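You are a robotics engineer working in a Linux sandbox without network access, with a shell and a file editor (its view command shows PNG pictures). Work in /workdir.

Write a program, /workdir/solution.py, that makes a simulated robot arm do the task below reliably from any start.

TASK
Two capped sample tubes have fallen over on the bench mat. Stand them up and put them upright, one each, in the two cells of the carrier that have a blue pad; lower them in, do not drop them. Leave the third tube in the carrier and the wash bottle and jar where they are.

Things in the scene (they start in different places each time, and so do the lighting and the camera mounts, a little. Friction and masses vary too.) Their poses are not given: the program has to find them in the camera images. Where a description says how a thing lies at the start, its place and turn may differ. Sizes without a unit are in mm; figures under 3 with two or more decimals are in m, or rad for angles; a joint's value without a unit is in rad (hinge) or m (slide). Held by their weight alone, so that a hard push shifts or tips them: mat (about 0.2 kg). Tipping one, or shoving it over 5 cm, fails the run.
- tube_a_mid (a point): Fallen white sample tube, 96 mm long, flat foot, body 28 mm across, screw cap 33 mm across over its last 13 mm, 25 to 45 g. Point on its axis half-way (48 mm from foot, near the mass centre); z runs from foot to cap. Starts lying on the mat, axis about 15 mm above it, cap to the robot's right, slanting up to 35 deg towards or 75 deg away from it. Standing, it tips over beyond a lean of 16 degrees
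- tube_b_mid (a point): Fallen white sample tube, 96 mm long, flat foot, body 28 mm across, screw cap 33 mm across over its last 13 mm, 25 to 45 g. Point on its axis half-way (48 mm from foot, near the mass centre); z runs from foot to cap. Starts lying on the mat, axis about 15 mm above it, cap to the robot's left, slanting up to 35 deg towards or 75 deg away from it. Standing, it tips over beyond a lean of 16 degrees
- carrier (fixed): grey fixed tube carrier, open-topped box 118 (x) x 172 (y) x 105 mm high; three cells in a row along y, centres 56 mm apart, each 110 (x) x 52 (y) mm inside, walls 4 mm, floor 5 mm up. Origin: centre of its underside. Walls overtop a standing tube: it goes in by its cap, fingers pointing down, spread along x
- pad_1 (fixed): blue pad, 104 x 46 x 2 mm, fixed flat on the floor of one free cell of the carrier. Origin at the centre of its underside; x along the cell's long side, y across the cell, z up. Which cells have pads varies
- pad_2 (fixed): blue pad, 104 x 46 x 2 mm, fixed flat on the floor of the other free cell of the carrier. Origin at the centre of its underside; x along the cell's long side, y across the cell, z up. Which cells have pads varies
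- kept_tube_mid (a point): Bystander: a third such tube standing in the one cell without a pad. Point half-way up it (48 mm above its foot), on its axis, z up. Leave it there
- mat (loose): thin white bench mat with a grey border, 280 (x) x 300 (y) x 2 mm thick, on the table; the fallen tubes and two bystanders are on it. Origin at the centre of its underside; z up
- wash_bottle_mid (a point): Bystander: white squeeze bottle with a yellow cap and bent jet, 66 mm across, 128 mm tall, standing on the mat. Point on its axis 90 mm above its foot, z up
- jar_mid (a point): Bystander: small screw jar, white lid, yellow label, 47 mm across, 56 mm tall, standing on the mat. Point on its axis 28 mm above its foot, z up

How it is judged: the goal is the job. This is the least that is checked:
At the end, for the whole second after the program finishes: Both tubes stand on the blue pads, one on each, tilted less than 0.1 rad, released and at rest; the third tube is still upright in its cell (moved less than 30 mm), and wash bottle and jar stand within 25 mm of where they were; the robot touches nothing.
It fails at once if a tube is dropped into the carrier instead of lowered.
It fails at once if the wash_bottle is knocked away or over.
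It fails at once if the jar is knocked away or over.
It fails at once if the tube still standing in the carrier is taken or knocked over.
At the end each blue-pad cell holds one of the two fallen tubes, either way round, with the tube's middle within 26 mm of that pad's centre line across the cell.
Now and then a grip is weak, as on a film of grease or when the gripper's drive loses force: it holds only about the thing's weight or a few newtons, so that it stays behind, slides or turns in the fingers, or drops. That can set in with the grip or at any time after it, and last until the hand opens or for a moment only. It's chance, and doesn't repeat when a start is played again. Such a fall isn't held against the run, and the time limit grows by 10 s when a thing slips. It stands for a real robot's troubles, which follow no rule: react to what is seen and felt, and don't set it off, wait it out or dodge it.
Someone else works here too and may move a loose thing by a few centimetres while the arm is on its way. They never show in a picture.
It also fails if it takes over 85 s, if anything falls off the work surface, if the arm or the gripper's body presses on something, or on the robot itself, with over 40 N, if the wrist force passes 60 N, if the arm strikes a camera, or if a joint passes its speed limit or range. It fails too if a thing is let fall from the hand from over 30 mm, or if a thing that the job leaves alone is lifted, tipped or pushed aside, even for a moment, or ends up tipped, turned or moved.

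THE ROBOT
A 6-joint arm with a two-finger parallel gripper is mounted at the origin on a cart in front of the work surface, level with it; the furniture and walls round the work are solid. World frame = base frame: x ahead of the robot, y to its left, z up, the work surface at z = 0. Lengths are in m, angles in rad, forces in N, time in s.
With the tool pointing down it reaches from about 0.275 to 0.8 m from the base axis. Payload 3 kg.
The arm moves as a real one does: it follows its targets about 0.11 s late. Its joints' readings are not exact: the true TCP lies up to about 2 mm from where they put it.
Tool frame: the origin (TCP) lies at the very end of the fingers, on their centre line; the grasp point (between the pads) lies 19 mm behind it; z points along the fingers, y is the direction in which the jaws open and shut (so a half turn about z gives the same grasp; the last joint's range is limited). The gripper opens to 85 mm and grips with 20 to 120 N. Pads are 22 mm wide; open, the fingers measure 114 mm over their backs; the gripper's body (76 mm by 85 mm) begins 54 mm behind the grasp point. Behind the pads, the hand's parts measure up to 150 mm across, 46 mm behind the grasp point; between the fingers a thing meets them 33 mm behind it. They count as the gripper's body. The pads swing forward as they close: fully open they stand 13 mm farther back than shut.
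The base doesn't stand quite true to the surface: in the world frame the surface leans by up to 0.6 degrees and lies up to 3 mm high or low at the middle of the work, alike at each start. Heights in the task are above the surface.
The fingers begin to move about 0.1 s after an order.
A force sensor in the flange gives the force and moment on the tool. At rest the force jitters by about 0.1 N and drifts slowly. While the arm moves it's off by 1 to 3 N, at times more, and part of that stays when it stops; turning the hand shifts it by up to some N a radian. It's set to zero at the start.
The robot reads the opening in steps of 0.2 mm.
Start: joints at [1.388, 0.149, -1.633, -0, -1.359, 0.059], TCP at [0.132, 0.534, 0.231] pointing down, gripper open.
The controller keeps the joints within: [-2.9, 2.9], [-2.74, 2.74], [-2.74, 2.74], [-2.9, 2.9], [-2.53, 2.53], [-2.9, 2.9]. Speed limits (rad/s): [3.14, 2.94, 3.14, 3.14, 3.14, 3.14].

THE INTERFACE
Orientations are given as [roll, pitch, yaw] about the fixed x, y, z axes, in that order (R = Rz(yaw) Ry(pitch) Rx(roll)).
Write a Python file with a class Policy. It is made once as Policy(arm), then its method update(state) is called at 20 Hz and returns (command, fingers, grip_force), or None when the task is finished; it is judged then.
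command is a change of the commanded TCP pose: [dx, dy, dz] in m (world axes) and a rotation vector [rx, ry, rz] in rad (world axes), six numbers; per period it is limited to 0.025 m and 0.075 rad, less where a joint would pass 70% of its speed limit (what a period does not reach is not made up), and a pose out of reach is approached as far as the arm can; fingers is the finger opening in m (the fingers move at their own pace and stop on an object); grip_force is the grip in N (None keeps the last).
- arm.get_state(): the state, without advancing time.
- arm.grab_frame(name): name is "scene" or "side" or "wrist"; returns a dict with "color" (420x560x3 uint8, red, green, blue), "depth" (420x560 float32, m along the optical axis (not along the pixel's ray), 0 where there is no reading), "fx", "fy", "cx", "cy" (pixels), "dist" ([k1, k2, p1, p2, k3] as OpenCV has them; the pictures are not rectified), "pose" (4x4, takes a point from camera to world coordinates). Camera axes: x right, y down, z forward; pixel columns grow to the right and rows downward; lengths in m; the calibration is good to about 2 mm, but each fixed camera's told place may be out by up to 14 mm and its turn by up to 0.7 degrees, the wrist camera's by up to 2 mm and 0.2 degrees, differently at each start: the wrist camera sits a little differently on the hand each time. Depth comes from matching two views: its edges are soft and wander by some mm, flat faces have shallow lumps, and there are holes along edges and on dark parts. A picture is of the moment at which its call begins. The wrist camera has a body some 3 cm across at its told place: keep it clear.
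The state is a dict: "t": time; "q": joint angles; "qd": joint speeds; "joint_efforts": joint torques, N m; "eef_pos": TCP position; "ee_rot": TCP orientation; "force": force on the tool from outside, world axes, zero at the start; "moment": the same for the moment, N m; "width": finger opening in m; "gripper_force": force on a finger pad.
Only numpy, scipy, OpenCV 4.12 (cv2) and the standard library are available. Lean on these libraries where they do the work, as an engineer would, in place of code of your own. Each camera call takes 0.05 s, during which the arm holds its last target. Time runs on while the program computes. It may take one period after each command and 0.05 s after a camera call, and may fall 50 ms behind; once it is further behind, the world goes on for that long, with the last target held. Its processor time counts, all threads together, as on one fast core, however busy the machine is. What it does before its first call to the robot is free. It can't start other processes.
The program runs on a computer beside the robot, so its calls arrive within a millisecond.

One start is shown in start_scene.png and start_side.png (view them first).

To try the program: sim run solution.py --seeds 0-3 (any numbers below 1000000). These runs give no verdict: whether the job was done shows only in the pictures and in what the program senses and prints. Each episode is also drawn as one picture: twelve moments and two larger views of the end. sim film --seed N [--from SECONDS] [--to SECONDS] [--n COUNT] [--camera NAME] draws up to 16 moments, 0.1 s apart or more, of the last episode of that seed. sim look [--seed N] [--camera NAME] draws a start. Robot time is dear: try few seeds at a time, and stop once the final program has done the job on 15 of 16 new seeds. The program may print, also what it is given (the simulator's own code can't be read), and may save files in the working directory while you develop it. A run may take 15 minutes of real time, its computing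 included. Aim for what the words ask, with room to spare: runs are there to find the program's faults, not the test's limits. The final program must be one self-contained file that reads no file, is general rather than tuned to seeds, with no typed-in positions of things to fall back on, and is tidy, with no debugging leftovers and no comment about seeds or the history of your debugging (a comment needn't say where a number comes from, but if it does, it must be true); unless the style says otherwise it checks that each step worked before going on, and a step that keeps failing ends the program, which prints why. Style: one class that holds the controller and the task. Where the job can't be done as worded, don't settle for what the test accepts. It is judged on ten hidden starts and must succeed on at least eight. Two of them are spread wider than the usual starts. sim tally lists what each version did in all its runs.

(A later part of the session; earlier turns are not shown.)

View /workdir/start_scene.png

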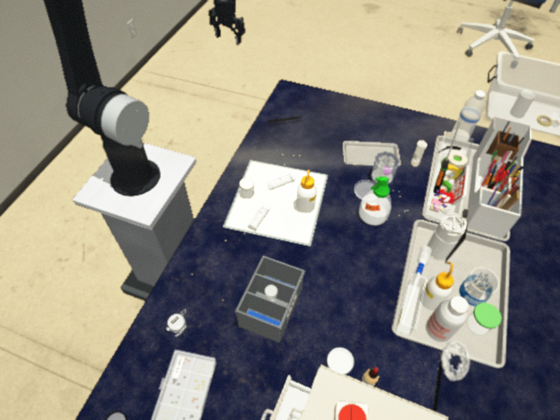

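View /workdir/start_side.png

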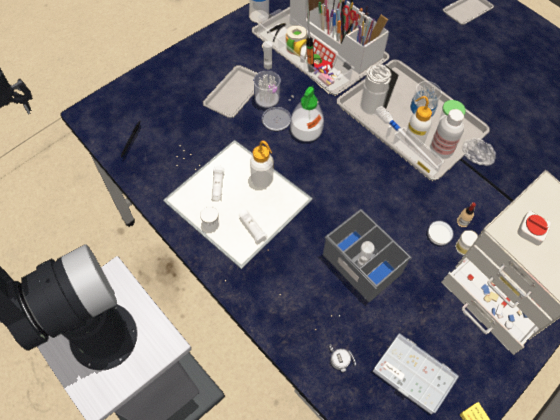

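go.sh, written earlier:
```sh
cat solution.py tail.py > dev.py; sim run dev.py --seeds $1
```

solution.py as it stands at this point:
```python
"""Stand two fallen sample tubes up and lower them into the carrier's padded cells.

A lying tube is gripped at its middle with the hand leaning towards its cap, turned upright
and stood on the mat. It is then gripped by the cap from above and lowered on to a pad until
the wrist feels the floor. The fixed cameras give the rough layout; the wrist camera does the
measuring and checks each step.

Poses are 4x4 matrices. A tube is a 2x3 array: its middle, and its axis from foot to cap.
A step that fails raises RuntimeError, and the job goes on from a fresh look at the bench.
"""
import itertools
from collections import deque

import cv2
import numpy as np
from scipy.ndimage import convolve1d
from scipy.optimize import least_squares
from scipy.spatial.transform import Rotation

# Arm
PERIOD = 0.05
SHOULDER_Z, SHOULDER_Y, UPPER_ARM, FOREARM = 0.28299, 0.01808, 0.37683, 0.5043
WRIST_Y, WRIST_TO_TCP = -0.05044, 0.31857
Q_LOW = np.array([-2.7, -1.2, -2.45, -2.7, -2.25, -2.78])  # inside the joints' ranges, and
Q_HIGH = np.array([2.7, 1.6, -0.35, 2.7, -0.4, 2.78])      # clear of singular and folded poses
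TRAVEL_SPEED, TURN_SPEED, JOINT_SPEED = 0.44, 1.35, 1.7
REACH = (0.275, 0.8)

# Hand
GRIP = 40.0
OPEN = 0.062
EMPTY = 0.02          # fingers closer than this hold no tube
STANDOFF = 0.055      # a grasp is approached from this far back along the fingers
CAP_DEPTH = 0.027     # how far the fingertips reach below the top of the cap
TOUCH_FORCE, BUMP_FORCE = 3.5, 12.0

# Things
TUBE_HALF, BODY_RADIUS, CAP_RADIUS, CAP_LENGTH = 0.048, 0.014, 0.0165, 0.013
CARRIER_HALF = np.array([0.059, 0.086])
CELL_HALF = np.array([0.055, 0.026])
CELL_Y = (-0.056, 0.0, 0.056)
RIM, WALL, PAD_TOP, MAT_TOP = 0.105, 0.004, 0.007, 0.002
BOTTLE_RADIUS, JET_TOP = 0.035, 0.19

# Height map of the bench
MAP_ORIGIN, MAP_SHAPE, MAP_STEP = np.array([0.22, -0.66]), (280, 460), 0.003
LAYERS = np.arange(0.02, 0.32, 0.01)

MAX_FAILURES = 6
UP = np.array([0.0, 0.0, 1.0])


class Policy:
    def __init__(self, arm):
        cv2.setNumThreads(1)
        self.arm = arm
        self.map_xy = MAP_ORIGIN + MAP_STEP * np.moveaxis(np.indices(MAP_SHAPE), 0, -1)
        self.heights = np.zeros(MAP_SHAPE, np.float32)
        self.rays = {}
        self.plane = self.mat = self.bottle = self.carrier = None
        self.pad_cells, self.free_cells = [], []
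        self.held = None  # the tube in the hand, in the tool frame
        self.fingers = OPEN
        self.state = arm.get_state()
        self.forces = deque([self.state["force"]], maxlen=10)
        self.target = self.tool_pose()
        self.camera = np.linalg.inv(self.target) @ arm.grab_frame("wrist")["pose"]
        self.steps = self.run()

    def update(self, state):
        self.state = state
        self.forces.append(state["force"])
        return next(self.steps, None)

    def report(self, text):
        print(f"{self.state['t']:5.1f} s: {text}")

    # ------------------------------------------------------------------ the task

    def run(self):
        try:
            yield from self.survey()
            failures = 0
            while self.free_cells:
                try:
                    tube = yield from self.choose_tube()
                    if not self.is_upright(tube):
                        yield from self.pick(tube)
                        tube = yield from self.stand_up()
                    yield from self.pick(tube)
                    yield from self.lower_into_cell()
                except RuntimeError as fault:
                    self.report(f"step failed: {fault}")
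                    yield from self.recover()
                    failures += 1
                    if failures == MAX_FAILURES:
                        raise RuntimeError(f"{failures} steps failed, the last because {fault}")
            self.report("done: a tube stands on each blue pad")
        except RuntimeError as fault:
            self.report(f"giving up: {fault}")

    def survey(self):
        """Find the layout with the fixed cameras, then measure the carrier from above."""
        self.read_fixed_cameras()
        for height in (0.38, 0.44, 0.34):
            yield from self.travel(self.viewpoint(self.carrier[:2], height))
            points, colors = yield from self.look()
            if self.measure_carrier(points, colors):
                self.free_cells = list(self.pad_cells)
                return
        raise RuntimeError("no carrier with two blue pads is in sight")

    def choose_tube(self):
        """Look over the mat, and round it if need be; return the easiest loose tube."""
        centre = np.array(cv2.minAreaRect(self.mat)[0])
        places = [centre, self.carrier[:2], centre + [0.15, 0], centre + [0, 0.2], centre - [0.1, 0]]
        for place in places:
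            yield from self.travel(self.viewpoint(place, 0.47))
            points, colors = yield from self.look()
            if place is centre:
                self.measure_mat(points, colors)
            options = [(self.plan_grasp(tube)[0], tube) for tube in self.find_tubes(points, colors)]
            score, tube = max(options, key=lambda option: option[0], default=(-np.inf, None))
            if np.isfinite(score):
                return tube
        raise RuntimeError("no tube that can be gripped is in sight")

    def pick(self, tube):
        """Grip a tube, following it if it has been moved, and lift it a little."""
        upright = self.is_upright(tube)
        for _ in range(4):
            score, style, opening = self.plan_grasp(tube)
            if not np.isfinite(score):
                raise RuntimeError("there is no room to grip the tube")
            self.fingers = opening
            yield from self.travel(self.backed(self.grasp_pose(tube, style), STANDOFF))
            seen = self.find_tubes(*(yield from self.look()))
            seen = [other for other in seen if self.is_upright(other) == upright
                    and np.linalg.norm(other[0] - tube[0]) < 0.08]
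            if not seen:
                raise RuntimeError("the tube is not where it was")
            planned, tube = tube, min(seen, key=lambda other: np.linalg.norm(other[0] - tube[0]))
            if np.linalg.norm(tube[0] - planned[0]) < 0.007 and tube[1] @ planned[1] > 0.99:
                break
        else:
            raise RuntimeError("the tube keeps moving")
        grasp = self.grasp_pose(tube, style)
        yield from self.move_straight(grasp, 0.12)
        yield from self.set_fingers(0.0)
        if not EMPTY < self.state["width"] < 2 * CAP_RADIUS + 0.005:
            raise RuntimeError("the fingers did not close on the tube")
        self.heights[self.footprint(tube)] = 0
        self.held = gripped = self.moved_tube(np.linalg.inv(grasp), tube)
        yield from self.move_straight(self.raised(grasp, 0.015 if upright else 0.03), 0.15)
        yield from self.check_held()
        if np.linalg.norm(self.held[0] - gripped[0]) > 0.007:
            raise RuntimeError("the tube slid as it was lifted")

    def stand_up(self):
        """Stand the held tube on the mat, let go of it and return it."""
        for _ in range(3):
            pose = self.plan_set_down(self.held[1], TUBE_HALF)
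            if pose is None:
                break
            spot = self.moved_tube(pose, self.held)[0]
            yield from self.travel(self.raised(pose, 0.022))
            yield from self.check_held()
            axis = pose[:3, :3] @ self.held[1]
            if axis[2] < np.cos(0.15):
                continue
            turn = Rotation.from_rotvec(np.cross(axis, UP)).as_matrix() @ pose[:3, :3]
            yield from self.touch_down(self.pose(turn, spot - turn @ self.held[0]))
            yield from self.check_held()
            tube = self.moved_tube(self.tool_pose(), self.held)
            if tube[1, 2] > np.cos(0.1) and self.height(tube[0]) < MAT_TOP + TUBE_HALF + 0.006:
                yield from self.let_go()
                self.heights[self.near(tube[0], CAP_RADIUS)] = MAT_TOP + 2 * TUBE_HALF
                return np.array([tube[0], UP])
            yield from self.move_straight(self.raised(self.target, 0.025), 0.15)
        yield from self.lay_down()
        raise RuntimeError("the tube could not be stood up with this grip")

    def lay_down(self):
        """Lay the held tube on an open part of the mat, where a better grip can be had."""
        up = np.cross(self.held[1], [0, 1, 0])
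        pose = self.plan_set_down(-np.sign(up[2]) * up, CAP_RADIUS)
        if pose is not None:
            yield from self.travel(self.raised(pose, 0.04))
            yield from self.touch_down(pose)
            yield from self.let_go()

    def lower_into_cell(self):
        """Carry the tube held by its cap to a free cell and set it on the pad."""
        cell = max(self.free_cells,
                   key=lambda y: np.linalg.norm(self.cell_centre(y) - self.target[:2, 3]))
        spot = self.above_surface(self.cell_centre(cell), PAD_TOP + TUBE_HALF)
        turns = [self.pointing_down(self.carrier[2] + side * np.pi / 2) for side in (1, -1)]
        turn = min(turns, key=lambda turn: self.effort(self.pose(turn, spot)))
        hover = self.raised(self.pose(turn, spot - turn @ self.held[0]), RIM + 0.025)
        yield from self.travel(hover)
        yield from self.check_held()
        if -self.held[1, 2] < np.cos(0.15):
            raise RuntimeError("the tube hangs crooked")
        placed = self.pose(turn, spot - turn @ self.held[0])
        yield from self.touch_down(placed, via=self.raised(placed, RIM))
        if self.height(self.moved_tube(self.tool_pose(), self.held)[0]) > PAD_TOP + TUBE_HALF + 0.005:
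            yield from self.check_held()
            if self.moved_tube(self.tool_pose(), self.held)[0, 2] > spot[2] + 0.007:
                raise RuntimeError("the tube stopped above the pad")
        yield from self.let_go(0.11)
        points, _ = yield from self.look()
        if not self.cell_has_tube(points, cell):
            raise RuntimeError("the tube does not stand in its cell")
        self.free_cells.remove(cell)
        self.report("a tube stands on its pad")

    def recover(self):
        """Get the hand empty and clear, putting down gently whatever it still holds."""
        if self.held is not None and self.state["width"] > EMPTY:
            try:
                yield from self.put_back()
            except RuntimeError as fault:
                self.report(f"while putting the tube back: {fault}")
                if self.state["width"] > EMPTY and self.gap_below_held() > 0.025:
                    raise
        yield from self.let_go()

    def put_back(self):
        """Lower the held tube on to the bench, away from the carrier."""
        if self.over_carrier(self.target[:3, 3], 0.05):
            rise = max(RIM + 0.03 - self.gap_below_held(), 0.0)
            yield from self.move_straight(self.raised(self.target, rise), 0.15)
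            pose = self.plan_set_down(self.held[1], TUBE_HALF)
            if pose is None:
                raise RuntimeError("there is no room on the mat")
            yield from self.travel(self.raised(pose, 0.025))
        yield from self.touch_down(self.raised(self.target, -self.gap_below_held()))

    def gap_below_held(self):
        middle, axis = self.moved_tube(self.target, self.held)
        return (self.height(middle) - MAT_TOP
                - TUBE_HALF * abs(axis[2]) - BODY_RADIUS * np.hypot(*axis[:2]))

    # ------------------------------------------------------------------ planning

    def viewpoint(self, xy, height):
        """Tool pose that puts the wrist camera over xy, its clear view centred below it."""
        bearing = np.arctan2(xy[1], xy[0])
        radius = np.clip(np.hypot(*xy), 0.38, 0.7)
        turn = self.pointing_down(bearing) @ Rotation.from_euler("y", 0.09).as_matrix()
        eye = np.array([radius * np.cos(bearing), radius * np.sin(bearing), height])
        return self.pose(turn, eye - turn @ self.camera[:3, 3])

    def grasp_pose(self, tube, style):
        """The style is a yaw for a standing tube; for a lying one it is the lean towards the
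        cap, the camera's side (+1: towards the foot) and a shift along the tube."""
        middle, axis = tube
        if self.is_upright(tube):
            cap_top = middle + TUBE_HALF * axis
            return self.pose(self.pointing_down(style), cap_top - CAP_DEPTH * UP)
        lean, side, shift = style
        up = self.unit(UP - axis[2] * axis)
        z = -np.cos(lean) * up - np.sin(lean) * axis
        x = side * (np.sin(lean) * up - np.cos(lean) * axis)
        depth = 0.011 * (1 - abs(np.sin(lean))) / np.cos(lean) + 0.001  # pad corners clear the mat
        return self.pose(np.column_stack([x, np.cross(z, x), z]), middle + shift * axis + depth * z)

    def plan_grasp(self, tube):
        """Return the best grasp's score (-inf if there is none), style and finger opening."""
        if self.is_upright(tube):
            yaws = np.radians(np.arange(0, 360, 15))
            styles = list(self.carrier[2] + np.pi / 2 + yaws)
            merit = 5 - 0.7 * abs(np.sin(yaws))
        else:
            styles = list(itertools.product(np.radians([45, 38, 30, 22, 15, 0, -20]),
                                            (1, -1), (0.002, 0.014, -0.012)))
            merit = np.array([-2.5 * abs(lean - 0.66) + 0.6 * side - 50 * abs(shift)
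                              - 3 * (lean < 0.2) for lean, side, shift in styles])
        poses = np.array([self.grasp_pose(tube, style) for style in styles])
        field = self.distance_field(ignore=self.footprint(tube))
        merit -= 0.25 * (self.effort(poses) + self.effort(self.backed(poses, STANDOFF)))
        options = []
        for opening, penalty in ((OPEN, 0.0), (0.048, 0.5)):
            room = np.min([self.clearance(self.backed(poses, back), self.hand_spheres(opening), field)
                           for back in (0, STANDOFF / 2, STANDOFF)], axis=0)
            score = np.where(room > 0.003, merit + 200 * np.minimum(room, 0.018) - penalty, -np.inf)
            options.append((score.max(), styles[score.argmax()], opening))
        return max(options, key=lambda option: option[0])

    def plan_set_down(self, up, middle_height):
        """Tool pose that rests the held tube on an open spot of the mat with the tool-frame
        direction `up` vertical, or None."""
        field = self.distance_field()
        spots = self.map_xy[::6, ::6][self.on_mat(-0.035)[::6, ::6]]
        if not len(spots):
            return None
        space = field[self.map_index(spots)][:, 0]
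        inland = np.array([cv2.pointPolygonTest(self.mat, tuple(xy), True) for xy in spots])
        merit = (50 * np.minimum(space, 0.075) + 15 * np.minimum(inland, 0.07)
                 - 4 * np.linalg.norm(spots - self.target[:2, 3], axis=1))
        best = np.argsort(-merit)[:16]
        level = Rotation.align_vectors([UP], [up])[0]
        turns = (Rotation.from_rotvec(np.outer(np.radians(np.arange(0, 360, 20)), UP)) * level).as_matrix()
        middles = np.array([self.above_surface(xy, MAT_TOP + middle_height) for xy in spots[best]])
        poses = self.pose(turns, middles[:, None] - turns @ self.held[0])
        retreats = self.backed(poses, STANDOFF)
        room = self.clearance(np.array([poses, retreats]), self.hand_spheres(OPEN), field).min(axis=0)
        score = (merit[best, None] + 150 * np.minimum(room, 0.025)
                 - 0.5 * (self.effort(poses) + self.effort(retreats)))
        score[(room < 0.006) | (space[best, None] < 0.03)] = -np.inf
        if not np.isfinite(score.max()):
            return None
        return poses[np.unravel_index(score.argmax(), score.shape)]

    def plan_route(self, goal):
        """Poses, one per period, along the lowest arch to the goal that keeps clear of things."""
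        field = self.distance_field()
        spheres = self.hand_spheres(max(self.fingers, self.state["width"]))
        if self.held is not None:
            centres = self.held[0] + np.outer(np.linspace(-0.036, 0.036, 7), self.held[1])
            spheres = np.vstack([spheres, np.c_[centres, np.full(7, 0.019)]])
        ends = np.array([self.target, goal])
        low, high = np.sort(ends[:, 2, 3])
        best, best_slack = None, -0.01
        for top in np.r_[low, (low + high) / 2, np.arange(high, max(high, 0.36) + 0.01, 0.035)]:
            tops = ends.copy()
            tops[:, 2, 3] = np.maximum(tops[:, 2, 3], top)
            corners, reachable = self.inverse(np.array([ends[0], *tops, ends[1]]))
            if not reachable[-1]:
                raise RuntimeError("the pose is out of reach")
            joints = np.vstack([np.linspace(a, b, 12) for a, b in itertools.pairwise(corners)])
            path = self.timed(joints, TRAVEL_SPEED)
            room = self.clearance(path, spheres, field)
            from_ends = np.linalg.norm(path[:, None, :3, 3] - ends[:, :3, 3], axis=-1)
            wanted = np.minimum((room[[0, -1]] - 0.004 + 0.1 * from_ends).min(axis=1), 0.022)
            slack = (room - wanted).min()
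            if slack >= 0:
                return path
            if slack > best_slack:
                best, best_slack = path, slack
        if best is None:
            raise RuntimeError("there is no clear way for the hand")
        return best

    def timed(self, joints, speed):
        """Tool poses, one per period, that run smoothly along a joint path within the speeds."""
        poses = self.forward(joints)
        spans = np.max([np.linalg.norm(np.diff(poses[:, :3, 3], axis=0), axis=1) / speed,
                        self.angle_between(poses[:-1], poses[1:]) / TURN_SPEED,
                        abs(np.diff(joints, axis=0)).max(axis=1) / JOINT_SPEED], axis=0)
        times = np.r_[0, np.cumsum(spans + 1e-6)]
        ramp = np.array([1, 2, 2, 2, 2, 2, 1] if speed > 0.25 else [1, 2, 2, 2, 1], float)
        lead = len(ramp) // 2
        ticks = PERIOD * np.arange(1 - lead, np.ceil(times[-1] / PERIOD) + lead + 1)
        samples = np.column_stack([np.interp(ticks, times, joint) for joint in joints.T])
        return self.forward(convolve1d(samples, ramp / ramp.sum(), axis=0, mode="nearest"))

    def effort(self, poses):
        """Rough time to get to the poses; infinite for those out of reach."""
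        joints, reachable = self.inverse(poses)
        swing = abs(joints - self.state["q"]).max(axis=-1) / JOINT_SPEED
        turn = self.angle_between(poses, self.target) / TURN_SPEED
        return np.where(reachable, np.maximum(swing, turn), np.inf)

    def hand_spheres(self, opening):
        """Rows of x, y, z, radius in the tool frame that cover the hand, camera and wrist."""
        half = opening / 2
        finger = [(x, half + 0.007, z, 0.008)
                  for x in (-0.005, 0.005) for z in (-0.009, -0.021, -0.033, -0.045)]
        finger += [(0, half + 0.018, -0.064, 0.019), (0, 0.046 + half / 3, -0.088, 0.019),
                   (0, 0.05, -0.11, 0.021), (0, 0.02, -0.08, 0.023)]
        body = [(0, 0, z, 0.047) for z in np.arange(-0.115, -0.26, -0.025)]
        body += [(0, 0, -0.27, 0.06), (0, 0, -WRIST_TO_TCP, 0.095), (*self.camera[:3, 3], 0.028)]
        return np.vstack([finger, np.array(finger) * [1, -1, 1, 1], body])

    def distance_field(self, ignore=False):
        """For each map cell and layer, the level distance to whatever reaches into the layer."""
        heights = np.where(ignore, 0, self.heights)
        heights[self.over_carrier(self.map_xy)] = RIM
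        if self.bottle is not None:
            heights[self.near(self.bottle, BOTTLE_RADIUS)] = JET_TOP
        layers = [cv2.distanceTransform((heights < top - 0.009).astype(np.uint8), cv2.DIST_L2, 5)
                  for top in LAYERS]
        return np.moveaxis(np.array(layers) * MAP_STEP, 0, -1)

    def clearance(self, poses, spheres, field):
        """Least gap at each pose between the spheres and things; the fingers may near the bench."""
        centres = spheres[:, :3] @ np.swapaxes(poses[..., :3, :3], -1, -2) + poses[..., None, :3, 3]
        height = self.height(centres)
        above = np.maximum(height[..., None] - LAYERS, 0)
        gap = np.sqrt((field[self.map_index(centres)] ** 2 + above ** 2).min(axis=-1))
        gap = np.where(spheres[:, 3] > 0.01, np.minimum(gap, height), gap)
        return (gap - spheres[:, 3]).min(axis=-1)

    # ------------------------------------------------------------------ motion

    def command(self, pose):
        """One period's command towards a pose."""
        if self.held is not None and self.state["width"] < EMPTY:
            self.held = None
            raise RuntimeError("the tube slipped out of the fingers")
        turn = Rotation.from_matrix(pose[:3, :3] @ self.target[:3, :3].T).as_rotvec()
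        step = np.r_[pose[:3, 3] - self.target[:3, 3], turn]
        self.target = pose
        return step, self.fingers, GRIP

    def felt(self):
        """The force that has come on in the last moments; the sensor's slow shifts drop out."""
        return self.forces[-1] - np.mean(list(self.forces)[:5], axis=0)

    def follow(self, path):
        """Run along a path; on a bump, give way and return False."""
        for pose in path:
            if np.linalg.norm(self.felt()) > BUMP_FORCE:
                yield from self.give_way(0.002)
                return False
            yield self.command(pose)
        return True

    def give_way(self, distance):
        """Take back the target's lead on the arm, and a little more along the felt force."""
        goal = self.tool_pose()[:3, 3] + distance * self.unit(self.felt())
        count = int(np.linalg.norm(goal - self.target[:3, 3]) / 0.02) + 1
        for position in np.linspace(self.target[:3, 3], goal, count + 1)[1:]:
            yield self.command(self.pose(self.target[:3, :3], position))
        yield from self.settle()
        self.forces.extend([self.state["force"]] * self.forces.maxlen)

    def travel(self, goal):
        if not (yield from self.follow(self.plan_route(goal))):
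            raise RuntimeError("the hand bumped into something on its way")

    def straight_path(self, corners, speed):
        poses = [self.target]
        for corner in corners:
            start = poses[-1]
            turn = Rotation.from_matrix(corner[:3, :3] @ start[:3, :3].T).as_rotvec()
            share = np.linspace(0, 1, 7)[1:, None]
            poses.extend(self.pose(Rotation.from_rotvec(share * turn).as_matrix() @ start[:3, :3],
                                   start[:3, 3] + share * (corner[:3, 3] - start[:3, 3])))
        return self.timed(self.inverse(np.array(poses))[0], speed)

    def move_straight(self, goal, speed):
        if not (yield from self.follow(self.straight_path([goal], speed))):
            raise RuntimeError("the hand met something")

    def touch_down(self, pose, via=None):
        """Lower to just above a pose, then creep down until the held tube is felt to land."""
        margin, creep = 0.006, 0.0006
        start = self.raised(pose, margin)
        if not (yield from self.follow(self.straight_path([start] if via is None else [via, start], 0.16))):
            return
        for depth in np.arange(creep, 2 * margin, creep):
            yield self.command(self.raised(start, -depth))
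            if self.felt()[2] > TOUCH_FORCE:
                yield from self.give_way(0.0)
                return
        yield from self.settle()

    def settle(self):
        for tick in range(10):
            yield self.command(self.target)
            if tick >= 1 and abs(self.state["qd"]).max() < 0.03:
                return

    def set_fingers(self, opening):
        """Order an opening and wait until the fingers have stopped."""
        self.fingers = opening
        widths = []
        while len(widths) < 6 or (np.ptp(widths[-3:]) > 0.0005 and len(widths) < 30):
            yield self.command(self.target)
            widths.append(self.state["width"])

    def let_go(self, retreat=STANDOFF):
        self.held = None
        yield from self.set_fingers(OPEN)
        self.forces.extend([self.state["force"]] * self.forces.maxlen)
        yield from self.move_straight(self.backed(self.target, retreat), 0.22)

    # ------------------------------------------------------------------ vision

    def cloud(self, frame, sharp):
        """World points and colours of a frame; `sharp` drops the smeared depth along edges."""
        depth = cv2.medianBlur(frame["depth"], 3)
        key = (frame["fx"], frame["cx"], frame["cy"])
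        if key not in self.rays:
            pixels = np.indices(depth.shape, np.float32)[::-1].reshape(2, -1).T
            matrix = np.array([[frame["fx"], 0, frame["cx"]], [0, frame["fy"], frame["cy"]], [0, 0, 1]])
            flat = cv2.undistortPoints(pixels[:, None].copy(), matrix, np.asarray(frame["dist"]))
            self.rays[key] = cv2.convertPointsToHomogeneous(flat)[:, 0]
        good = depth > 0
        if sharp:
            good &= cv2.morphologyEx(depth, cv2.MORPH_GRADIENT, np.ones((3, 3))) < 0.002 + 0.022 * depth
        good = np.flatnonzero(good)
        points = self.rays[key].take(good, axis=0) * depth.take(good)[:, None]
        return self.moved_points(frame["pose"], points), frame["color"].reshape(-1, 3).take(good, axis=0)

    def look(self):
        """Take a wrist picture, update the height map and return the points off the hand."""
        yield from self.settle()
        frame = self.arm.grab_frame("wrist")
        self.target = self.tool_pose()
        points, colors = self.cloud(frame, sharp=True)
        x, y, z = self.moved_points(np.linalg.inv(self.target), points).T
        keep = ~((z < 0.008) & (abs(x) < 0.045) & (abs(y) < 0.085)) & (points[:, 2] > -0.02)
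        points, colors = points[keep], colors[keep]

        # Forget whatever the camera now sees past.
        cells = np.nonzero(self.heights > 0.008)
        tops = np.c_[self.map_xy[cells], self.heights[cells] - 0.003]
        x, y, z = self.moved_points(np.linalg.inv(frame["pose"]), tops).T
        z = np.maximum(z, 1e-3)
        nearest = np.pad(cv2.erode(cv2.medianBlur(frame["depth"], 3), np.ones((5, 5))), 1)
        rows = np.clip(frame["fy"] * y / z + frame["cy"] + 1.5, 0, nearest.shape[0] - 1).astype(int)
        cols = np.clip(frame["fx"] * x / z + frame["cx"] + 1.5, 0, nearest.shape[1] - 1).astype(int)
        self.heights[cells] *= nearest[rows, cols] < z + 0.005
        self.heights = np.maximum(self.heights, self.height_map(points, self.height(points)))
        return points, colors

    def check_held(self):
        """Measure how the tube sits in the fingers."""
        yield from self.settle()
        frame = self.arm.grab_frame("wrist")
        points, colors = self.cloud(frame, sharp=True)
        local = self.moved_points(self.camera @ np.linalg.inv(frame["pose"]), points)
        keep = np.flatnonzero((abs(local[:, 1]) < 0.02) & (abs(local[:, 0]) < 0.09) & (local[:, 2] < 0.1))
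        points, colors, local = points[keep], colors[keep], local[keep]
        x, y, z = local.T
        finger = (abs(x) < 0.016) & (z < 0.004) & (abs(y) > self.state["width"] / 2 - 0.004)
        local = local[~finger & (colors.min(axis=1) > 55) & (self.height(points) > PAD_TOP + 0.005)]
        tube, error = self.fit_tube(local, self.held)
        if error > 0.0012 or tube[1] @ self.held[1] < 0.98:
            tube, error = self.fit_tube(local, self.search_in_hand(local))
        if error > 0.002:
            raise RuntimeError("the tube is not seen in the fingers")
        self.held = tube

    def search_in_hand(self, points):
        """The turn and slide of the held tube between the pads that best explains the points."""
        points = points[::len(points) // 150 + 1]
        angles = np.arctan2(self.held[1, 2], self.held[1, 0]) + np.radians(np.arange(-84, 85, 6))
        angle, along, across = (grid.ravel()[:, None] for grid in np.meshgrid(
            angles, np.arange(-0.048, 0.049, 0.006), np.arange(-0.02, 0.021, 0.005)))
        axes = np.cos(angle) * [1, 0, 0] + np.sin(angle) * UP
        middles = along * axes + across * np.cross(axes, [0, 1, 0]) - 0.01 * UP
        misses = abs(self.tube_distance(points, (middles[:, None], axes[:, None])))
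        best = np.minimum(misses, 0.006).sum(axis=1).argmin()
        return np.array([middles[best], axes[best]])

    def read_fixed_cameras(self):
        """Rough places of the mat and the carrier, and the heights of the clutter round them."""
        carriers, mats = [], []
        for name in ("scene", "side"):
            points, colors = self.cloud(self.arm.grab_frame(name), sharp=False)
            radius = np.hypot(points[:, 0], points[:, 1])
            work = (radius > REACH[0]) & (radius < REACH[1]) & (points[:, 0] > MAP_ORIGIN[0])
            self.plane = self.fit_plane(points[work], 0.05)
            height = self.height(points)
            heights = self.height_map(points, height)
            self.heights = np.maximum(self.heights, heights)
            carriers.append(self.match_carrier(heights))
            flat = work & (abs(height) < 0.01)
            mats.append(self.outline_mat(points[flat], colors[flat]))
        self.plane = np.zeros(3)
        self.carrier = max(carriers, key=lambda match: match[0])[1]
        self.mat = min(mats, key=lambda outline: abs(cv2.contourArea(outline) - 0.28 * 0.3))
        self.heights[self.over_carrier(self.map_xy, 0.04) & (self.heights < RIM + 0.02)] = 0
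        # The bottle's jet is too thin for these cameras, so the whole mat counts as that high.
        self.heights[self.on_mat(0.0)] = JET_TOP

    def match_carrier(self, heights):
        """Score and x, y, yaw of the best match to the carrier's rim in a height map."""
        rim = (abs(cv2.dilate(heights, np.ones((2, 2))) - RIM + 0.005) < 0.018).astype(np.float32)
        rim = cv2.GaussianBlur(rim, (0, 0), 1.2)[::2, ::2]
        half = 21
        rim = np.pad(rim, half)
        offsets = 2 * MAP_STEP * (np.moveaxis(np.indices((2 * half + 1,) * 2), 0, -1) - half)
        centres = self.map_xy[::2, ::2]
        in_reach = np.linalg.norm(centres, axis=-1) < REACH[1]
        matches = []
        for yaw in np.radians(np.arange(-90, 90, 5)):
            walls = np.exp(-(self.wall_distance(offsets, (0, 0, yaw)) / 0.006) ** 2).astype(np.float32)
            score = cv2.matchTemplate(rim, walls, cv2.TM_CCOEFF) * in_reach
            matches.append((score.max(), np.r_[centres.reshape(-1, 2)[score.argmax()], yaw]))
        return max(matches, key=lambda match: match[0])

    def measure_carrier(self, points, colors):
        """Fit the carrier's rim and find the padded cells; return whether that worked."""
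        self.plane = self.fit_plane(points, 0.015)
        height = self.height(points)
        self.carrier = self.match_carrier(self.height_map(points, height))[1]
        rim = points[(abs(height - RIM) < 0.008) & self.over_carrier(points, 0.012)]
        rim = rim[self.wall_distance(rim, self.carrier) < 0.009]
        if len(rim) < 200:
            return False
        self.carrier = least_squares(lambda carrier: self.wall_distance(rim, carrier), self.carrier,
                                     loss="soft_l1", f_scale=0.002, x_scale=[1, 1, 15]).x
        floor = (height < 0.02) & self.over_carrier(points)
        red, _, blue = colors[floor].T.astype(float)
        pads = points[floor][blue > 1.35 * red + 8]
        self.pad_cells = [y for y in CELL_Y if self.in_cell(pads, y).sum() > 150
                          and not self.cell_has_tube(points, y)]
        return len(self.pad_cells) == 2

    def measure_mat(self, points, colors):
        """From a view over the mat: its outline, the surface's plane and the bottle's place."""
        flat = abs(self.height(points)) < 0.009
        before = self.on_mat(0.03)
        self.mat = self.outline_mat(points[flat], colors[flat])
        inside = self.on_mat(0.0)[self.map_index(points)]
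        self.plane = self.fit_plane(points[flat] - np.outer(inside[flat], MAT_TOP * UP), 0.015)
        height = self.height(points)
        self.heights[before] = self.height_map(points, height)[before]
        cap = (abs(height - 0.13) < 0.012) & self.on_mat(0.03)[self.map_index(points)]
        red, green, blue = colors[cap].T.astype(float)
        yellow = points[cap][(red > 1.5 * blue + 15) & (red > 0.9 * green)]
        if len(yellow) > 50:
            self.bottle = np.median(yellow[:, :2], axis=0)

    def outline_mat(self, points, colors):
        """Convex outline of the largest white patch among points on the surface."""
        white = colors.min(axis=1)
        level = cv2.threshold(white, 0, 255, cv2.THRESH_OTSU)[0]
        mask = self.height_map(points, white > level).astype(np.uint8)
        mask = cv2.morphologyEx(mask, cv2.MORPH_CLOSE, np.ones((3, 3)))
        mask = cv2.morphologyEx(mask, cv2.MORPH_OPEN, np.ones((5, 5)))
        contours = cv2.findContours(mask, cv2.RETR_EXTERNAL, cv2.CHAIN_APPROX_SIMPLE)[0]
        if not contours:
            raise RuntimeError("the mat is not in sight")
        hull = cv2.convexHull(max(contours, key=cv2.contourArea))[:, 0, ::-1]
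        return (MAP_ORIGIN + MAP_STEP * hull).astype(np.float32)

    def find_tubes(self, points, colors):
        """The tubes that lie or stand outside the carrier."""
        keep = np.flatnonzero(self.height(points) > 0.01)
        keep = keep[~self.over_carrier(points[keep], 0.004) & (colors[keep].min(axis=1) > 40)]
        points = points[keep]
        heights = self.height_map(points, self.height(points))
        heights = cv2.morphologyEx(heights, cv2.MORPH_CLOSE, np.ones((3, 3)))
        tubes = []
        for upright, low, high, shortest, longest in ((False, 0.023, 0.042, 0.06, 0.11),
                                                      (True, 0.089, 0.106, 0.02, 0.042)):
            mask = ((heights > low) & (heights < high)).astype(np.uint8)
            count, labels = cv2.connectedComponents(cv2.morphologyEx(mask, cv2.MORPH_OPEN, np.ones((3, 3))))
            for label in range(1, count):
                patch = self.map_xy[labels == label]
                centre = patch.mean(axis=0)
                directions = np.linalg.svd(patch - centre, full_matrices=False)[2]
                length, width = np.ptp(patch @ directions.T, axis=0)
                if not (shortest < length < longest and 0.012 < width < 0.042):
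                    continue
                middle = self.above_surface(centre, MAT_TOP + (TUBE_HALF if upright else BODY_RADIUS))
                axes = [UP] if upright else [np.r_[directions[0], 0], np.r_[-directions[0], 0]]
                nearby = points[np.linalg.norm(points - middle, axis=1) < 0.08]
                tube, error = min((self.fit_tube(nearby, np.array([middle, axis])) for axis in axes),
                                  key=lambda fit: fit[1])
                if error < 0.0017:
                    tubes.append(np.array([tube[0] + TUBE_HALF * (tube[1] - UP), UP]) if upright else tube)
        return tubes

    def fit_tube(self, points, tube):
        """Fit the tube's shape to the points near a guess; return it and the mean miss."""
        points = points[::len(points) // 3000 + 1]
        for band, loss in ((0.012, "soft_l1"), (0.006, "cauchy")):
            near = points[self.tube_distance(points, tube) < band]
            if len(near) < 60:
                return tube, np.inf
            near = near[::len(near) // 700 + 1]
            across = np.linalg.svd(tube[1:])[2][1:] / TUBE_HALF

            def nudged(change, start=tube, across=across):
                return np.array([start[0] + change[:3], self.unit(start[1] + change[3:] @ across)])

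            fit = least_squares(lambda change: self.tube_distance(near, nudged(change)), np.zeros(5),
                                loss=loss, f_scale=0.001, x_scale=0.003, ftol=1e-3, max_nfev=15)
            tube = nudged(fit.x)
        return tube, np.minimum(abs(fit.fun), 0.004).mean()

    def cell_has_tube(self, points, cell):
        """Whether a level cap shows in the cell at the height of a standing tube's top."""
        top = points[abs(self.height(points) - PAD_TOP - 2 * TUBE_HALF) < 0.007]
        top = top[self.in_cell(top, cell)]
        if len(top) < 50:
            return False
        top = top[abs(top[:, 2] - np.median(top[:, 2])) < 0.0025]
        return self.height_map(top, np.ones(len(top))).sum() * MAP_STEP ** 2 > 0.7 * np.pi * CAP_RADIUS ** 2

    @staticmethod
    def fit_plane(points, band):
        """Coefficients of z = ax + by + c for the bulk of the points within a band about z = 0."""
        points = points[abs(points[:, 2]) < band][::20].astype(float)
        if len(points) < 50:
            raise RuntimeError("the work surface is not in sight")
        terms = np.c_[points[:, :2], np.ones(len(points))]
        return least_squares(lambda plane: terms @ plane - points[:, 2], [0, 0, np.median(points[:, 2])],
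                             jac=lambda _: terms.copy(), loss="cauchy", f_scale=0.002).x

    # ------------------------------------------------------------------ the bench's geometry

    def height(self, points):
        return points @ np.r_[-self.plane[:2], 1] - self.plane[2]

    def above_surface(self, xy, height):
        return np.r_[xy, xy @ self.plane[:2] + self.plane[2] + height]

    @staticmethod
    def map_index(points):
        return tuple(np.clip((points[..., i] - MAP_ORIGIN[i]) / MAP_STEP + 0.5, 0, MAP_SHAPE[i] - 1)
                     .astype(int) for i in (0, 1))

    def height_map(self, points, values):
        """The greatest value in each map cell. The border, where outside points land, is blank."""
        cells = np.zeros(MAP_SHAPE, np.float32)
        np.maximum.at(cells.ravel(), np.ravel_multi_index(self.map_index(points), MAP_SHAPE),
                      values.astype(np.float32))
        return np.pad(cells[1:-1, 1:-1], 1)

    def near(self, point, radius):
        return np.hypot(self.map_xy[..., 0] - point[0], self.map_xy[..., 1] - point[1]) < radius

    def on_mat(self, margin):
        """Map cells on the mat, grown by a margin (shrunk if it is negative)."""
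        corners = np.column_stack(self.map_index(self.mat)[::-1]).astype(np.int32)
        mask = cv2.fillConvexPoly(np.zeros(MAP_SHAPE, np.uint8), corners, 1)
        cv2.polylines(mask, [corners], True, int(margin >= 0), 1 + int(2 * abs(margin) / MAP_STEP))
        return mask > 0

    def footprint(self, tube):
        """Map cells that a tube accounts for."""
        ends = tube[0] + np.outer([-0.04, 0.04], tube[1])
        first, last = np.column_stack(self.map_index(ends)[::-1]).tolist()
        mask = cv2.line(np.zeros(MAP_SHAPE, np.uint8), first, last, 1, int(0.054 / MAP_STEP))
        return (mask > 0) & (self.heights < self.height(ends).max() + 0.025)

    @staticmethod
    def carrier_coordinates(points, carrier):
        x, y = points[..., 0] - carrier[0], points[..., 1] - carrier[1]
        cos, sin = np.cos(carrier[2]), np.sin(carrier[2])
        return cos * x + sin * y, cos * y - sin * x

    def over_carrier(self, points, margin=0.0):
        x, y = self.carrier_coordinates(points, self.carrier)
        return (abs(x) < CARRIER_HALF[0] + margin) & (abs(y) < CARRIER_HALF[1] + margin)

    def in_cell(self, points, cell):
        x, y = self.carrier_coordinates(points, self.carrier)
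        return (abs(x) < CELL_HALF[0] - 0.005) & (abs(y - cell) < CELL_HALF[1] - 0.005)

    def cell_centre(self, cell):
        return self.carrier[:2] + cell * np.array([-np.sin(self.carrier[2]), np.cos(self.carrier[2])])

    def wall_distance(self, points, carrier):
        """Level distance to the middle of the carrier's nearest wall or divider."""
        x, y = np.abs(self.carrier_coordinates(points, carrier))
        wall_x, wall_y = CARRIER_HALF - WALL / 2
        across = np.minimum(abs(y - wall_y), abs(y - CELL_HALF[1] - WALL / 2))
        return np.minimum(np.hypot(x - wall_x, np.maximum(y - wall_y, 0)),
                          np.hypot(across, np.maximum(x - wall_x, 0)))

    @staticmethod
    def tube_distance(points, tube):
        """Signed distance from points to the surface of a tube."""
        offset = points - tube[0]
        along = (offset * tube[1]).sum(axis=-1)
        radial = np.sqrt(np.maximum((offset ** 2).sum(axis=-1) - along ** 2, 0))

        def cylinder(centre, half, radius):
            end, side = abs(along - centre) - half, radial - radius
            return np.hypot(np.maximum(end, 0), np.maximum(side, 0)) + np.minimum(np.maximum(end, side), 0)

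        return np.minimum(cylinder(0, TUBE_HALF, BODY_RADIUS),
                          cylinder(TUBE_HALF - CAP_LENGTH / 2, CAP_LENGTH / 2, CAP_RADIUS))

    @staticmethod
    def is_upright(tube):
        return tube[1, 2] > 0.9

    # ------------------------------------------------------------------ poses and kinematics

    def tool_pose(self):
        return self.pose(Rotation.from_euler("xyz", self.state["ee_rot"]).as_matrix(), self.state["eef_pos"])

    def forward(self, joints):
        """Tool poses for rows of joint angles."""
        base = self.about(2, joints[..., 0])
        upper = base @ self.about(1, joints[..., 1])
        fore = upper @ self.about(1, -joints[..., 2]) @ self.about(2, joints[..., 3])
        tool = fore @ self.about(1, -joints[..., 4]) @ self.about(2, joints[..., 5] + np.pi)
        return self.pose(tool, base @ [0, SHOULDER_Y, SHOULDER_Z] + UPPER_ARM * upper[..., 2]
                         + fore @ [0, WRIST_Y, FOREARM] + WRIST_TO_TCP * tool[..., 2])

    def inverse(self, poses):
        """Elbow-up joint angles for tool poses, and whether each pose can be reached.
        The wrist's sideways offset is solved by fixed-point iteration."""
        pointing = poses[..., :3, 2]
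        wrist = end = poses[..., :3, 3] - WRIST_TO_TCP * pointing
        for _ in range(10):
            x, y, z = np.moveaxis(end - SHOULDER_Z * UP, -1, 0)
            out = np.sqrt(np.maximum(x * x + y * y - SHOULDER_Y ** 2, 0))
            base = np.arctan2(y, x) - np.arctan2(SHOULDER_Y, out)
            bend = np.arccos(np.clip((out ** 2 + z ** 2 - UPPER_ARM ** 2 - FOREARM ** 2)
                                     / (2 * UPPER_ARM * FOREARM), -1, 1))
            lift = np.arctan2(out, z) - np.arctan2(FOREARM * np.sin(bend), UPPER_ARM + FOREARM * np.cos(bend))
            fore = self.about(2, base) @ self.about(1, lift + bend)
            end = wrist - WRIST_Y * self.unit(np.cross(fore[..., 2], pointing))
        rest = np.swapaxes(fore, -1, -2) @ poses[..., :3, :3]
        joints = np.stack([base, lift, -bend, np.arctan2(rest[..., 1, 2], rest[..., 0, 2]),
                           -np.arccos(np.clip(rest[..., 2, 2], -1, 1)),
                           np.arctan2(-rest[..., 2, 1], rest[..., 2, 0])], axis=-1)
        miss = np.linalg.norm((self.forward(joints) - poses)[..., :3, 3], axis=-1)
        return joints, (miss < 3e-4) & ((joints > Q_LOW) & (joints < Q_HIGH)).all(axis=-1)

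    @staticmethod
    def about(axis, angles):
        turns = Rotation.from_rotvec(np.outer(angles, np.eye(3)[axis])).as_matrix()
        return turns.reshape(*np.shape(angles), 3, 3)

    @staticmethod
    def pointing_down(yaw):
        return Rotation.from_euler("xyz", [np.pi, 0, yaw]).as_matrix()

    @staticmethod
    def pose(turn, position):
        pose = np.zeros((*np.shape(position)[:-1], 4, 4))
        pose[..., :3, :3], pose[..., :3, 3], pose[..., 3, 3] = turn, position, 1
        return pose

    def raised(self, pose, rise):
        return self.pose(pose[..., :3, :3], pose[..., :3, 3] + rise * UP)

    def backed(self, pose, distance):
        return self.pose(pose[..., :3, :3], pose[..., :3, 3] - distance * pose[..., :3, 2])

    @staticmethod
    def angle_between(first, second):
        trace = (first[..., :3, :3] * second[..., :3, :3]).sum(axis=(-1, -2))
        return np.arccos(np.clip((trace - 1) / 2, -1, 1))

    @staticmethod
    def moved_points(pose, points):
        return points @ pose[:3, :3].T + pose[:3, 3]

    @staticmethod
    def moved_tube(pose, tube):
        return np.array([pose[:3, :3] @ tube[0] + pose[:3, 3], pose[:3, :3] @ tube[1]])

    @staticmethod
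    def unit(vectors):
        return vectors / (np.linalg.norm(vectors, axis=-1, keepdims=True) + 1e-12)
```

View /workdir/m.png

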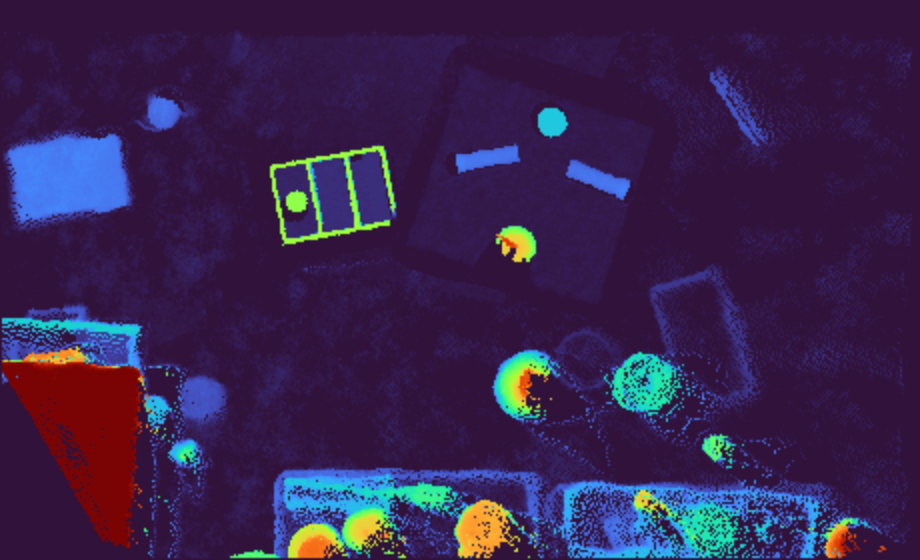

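```bash
cd /workdir; python3 - <<'E'
s=open('solution.py').read()
s=s.replace("np.moveaxis(np.array(layers) * MAP_STEP, 0, -1)","np.moveaxis(np.minimum(np.array(layers) * MAP_STEP, 1), 0, -1)")
s=s.replace("np.median(yellow[:, :2], axis=0)","np.percentile(yellow[:, :2], [3, 97], axis=0).mean(axis=0)")
open('solution.py','w').write(s)
E
sh go.sh 0-1
```

```text
seed 0: ran (55.43 s, 0.78 s of it while the program computed)
  peaks (forces smoothed over 0.04 s; joint_speed as a share of its limit): {'wrist_N': 48.52, 'joint_speed': 0.53}
  printed:
      3.9 s:   tubes [([ 0.4548,  0.0687,  0.0171,  0.1635, -0.9865,  0.0134]), ([0.4874, 0.2381, 0.0178, 0.3702, 0.9286, 0.0261])] [0.37, 0.79, 0.43, 0.75]
      3.9 s:   grasp 3.11 [0.5236 1.     0.002 ] 0.062
      3.9 s:   grasp 3.25 [0.6632 1.     0.002 ] 0.062
      3.9 s:   grasp 3.25 [0.6632 1.     0.002 ] 0.062
      6.4 s:   tubes [([ 0.4578,  0.0679,  0.0161,  0.1685, -0.9855,  0.021 ]), ([0.4892, 0.2371, 0.0164, 0.3688, 0.9293, 0.0223])] [0.7, 0.39, 0.3, 0.72]
      8.2 s:   held [ 0.0027  0.0006 -0.0076 -0.7829  0.0034 -0.6221] [0.24] w 0.0262 f 40.6
     10.8 s:   held [ 0.0028  0.0007 -0.0075 -0.7831  0.0026 -0.6219] [0.25] w 0.0262 f 40.6
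     11.6 s:   touch [-0.9888 -0.6226  0.9933] [-0.8 -0.4 -0.2 -0.9 -0.3 -1.7 -1.  -1.  -0.9 -0.3 -0.8  5.9 10.6 10.1]
     11.7 s:   held [ 0.0026  0.0007 -0.0077 -0.7814  0.0071 -0.624 ] [0.26] w 0.0262 f 41.4
     12.8 s:   grasp 8.00 1.7543245989398315 0.062
     14.5 s:   tubes [([0.4923, 0.2199, 0.0506, 0.    , 0.    , 1.    ])] [0.22]
     15.8 s: step failed: the hand met something
     17.2 s:   touch [1.6592 4.8992 1.0836] [-13.2 -13.1 -13.1 -13.2 -13.4 -12.9 -13.8 -13.5 -12.8 -13.4 -12.8  -2.9  14.2 -12.5]
     19.8 s:   tubes [([ 0.4546,  0.0694,  0.0172,  0.167 , -0.9859,  0.0143]), ([0.487 , 0.2257, 0.051 , 0.    , 0.    , 1.    ])] [0.36, 0.73, 0.3]
     19.8 s:   grasp 3.11 [0.5236 1.     0.002 ] 0.062
     19.8 s:   grasp 8.05 1.7543245989398315 0.062
     19.8 s:   grasp 8.05 1.7543245989398315 0.062
     21.7 s:   tubes [([0.4932, 0.2252, 0.0506, 0.    , 0.    , 1.    ])] [0.23]
     23.0 s: step failed: the hand met something
     24.4 s:   touch [ 1.0098  5.9855 -3.2803] [-18.6 -18.5 -18.6 -18.2 -19.1 -19.4 -19.4 -20.2 -19.  -18.4 -17.9  11.3  19.7   8.7]
     27.1 s:   tubes [([ 0.4545,  0.0693,  0.0171,  0.1637, -0.9863,  0.0175]), ([0.4921, 0.234 , 0.051 , 0.    , 0.    , 1.    ])] [0.37, 0.72, 0.28]
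     27.1 s:   grasp 3.11 [0.5236 1.     0.002 ] 0.062
     27.1 s:   grasp 8.05 1.7543245989398315 0.062
     27.1 s:   grasp 8.05 1.7543245989398315 0.062
     28.9 s:   tubes [([0.495 , 0.2301, 0.0506, 0.    , 0.    , 1.    ])] [0.24]
     30.6 s:   held [-0.0024 -0.001   0.0202 -0.0072  0.043  -0.999 ] [0.19] w 0.0301 f 39.5
     32.9 s:   held [-0.0024 -0.0009  0.0202 -0.0067  0.0411 -0.9991] [0.21] w 0.0301 f 39.5
     34.6 s:   touch [1.1559 3.5096 1.0965] [-0.4 -1.1 -0.1  0.1  0.5  0.7 -0.   0.4 -0.3  2.4 18.6 20.6 21.  20.6]
     35.9 s: a tube stands on its pad
     37.7 s:   tubes [([ 0.4547,  0.0686,  0.0171,  0.1599, -0.9869,  0.0214])] [0.4, 0.75]
     37.7 s:   grasp 3.11 [0.5236 1.     0.002 ] 0.062
     37.7 s:   grasp 3.11 [0.5236 1.     0.002 ] 0.062
     39.7 s:   tubes [([ 0.4589,  0.0684,  0.0171,  0.1722, -0.9849,  0.0172])] [0.28, 0.64]
     41.5 s:   held [ 0.0045  0.0006 -0.0078 -0.863   0.0026 -0.5053] [0.25] w 0.0260 f 39.9
     44.1 s:   held [ 0.0047  0.0007 -0.0078 -0.8621  0.0059 -0.5067] [0.25] w 0.0260 f 39.9
     44.9 s:   touch [ 0.0597 -1.802   0.9396] [ 1.2  1.3  0.8  0.4  0.2  0.   0.3  1.   1.4  1.   0.7  8.6 17.5 18.1]
     45.0 s:   held [ 0.0046  0.0007 -0.0079 -0.8644  0.0055 -0.5027] [0.26] w 0.0260 f 40.9
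     46.1 s:   grasp 8.21 1.7543245989398315 0.062
     47.7 s:   tubes [([0.5106, 0.1846, 0.0505, 0.    , 0.    , 1.    ])] [0.21]
     49.4 s:   held [ 0.0031 -0.      0.0176 -0.0045  0.0204 -0.9998] [0.2] w 0.0303 f 39.5
     51.2 s:   held [ 0.0032  0.0002  0.0176 -0.0052  0.0108 -0.9999] [0.21] w 0.0303 f 39.5
     52.8 s:   touch [ 1.0223 -4.6173  0.4211] [-0.8 -0.3 -1.2 -1.5 -1.3 -0.7 -0.7 -0.3  0.2  0.1  0.1 15.2 22.5 43.3]
     54.1 s: a tube stands on its pad
     54.1 s: done: a tube stands on each blue pad
    /workdir/d/r510_161.pk
seed 1: stopped at 8.15 s: the force at the wrist passed 60 N (8.15 s, 0.33 s of it while the program computed)
  peaks (forces smoothed over 0.04 s; joint_speed as a share of its limit): {'wrist_N': 61.15, 'joint_speed': 0.53}
  printed:
      4.4 s:   tubes [([ 0.4787,  0.1479,  0.0162, -0.5996,  0.7995,  0.0347]), ([ 0.5749,  0.027 ,  0.0148,  0.8224, -0.5689,  0.0084])] [0.72, 0.36, 0.41, 0.68]
      4.4 s:   grasp 3.45 [0.6632 1.     0.002 ] 0.062
      4.4 s:   grasp 2.99 [0.6632 1.     0.002 ] 0.062
      4.4 s:   grasp 3.45 [0.6632 1.     0.002 ] 0.062
      6.4 s:   tubes [([ 0.4824,  0.1453,  0.0156, -0.5942,  0.8039,  0.0274]), ([ 0.5788,  0.024 ,  0.0146,  0.8201, -0.572 ,  0.0149])] [0.73, 0.29, 0.4, 0.74]
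      7.8 s: step failed: the hand met something
seed 0 drawn, picture: /workdir/pics/film_3_0.png
seed 1 drawn, picture: /workdir/pics/film_3_1.png
2 run
```

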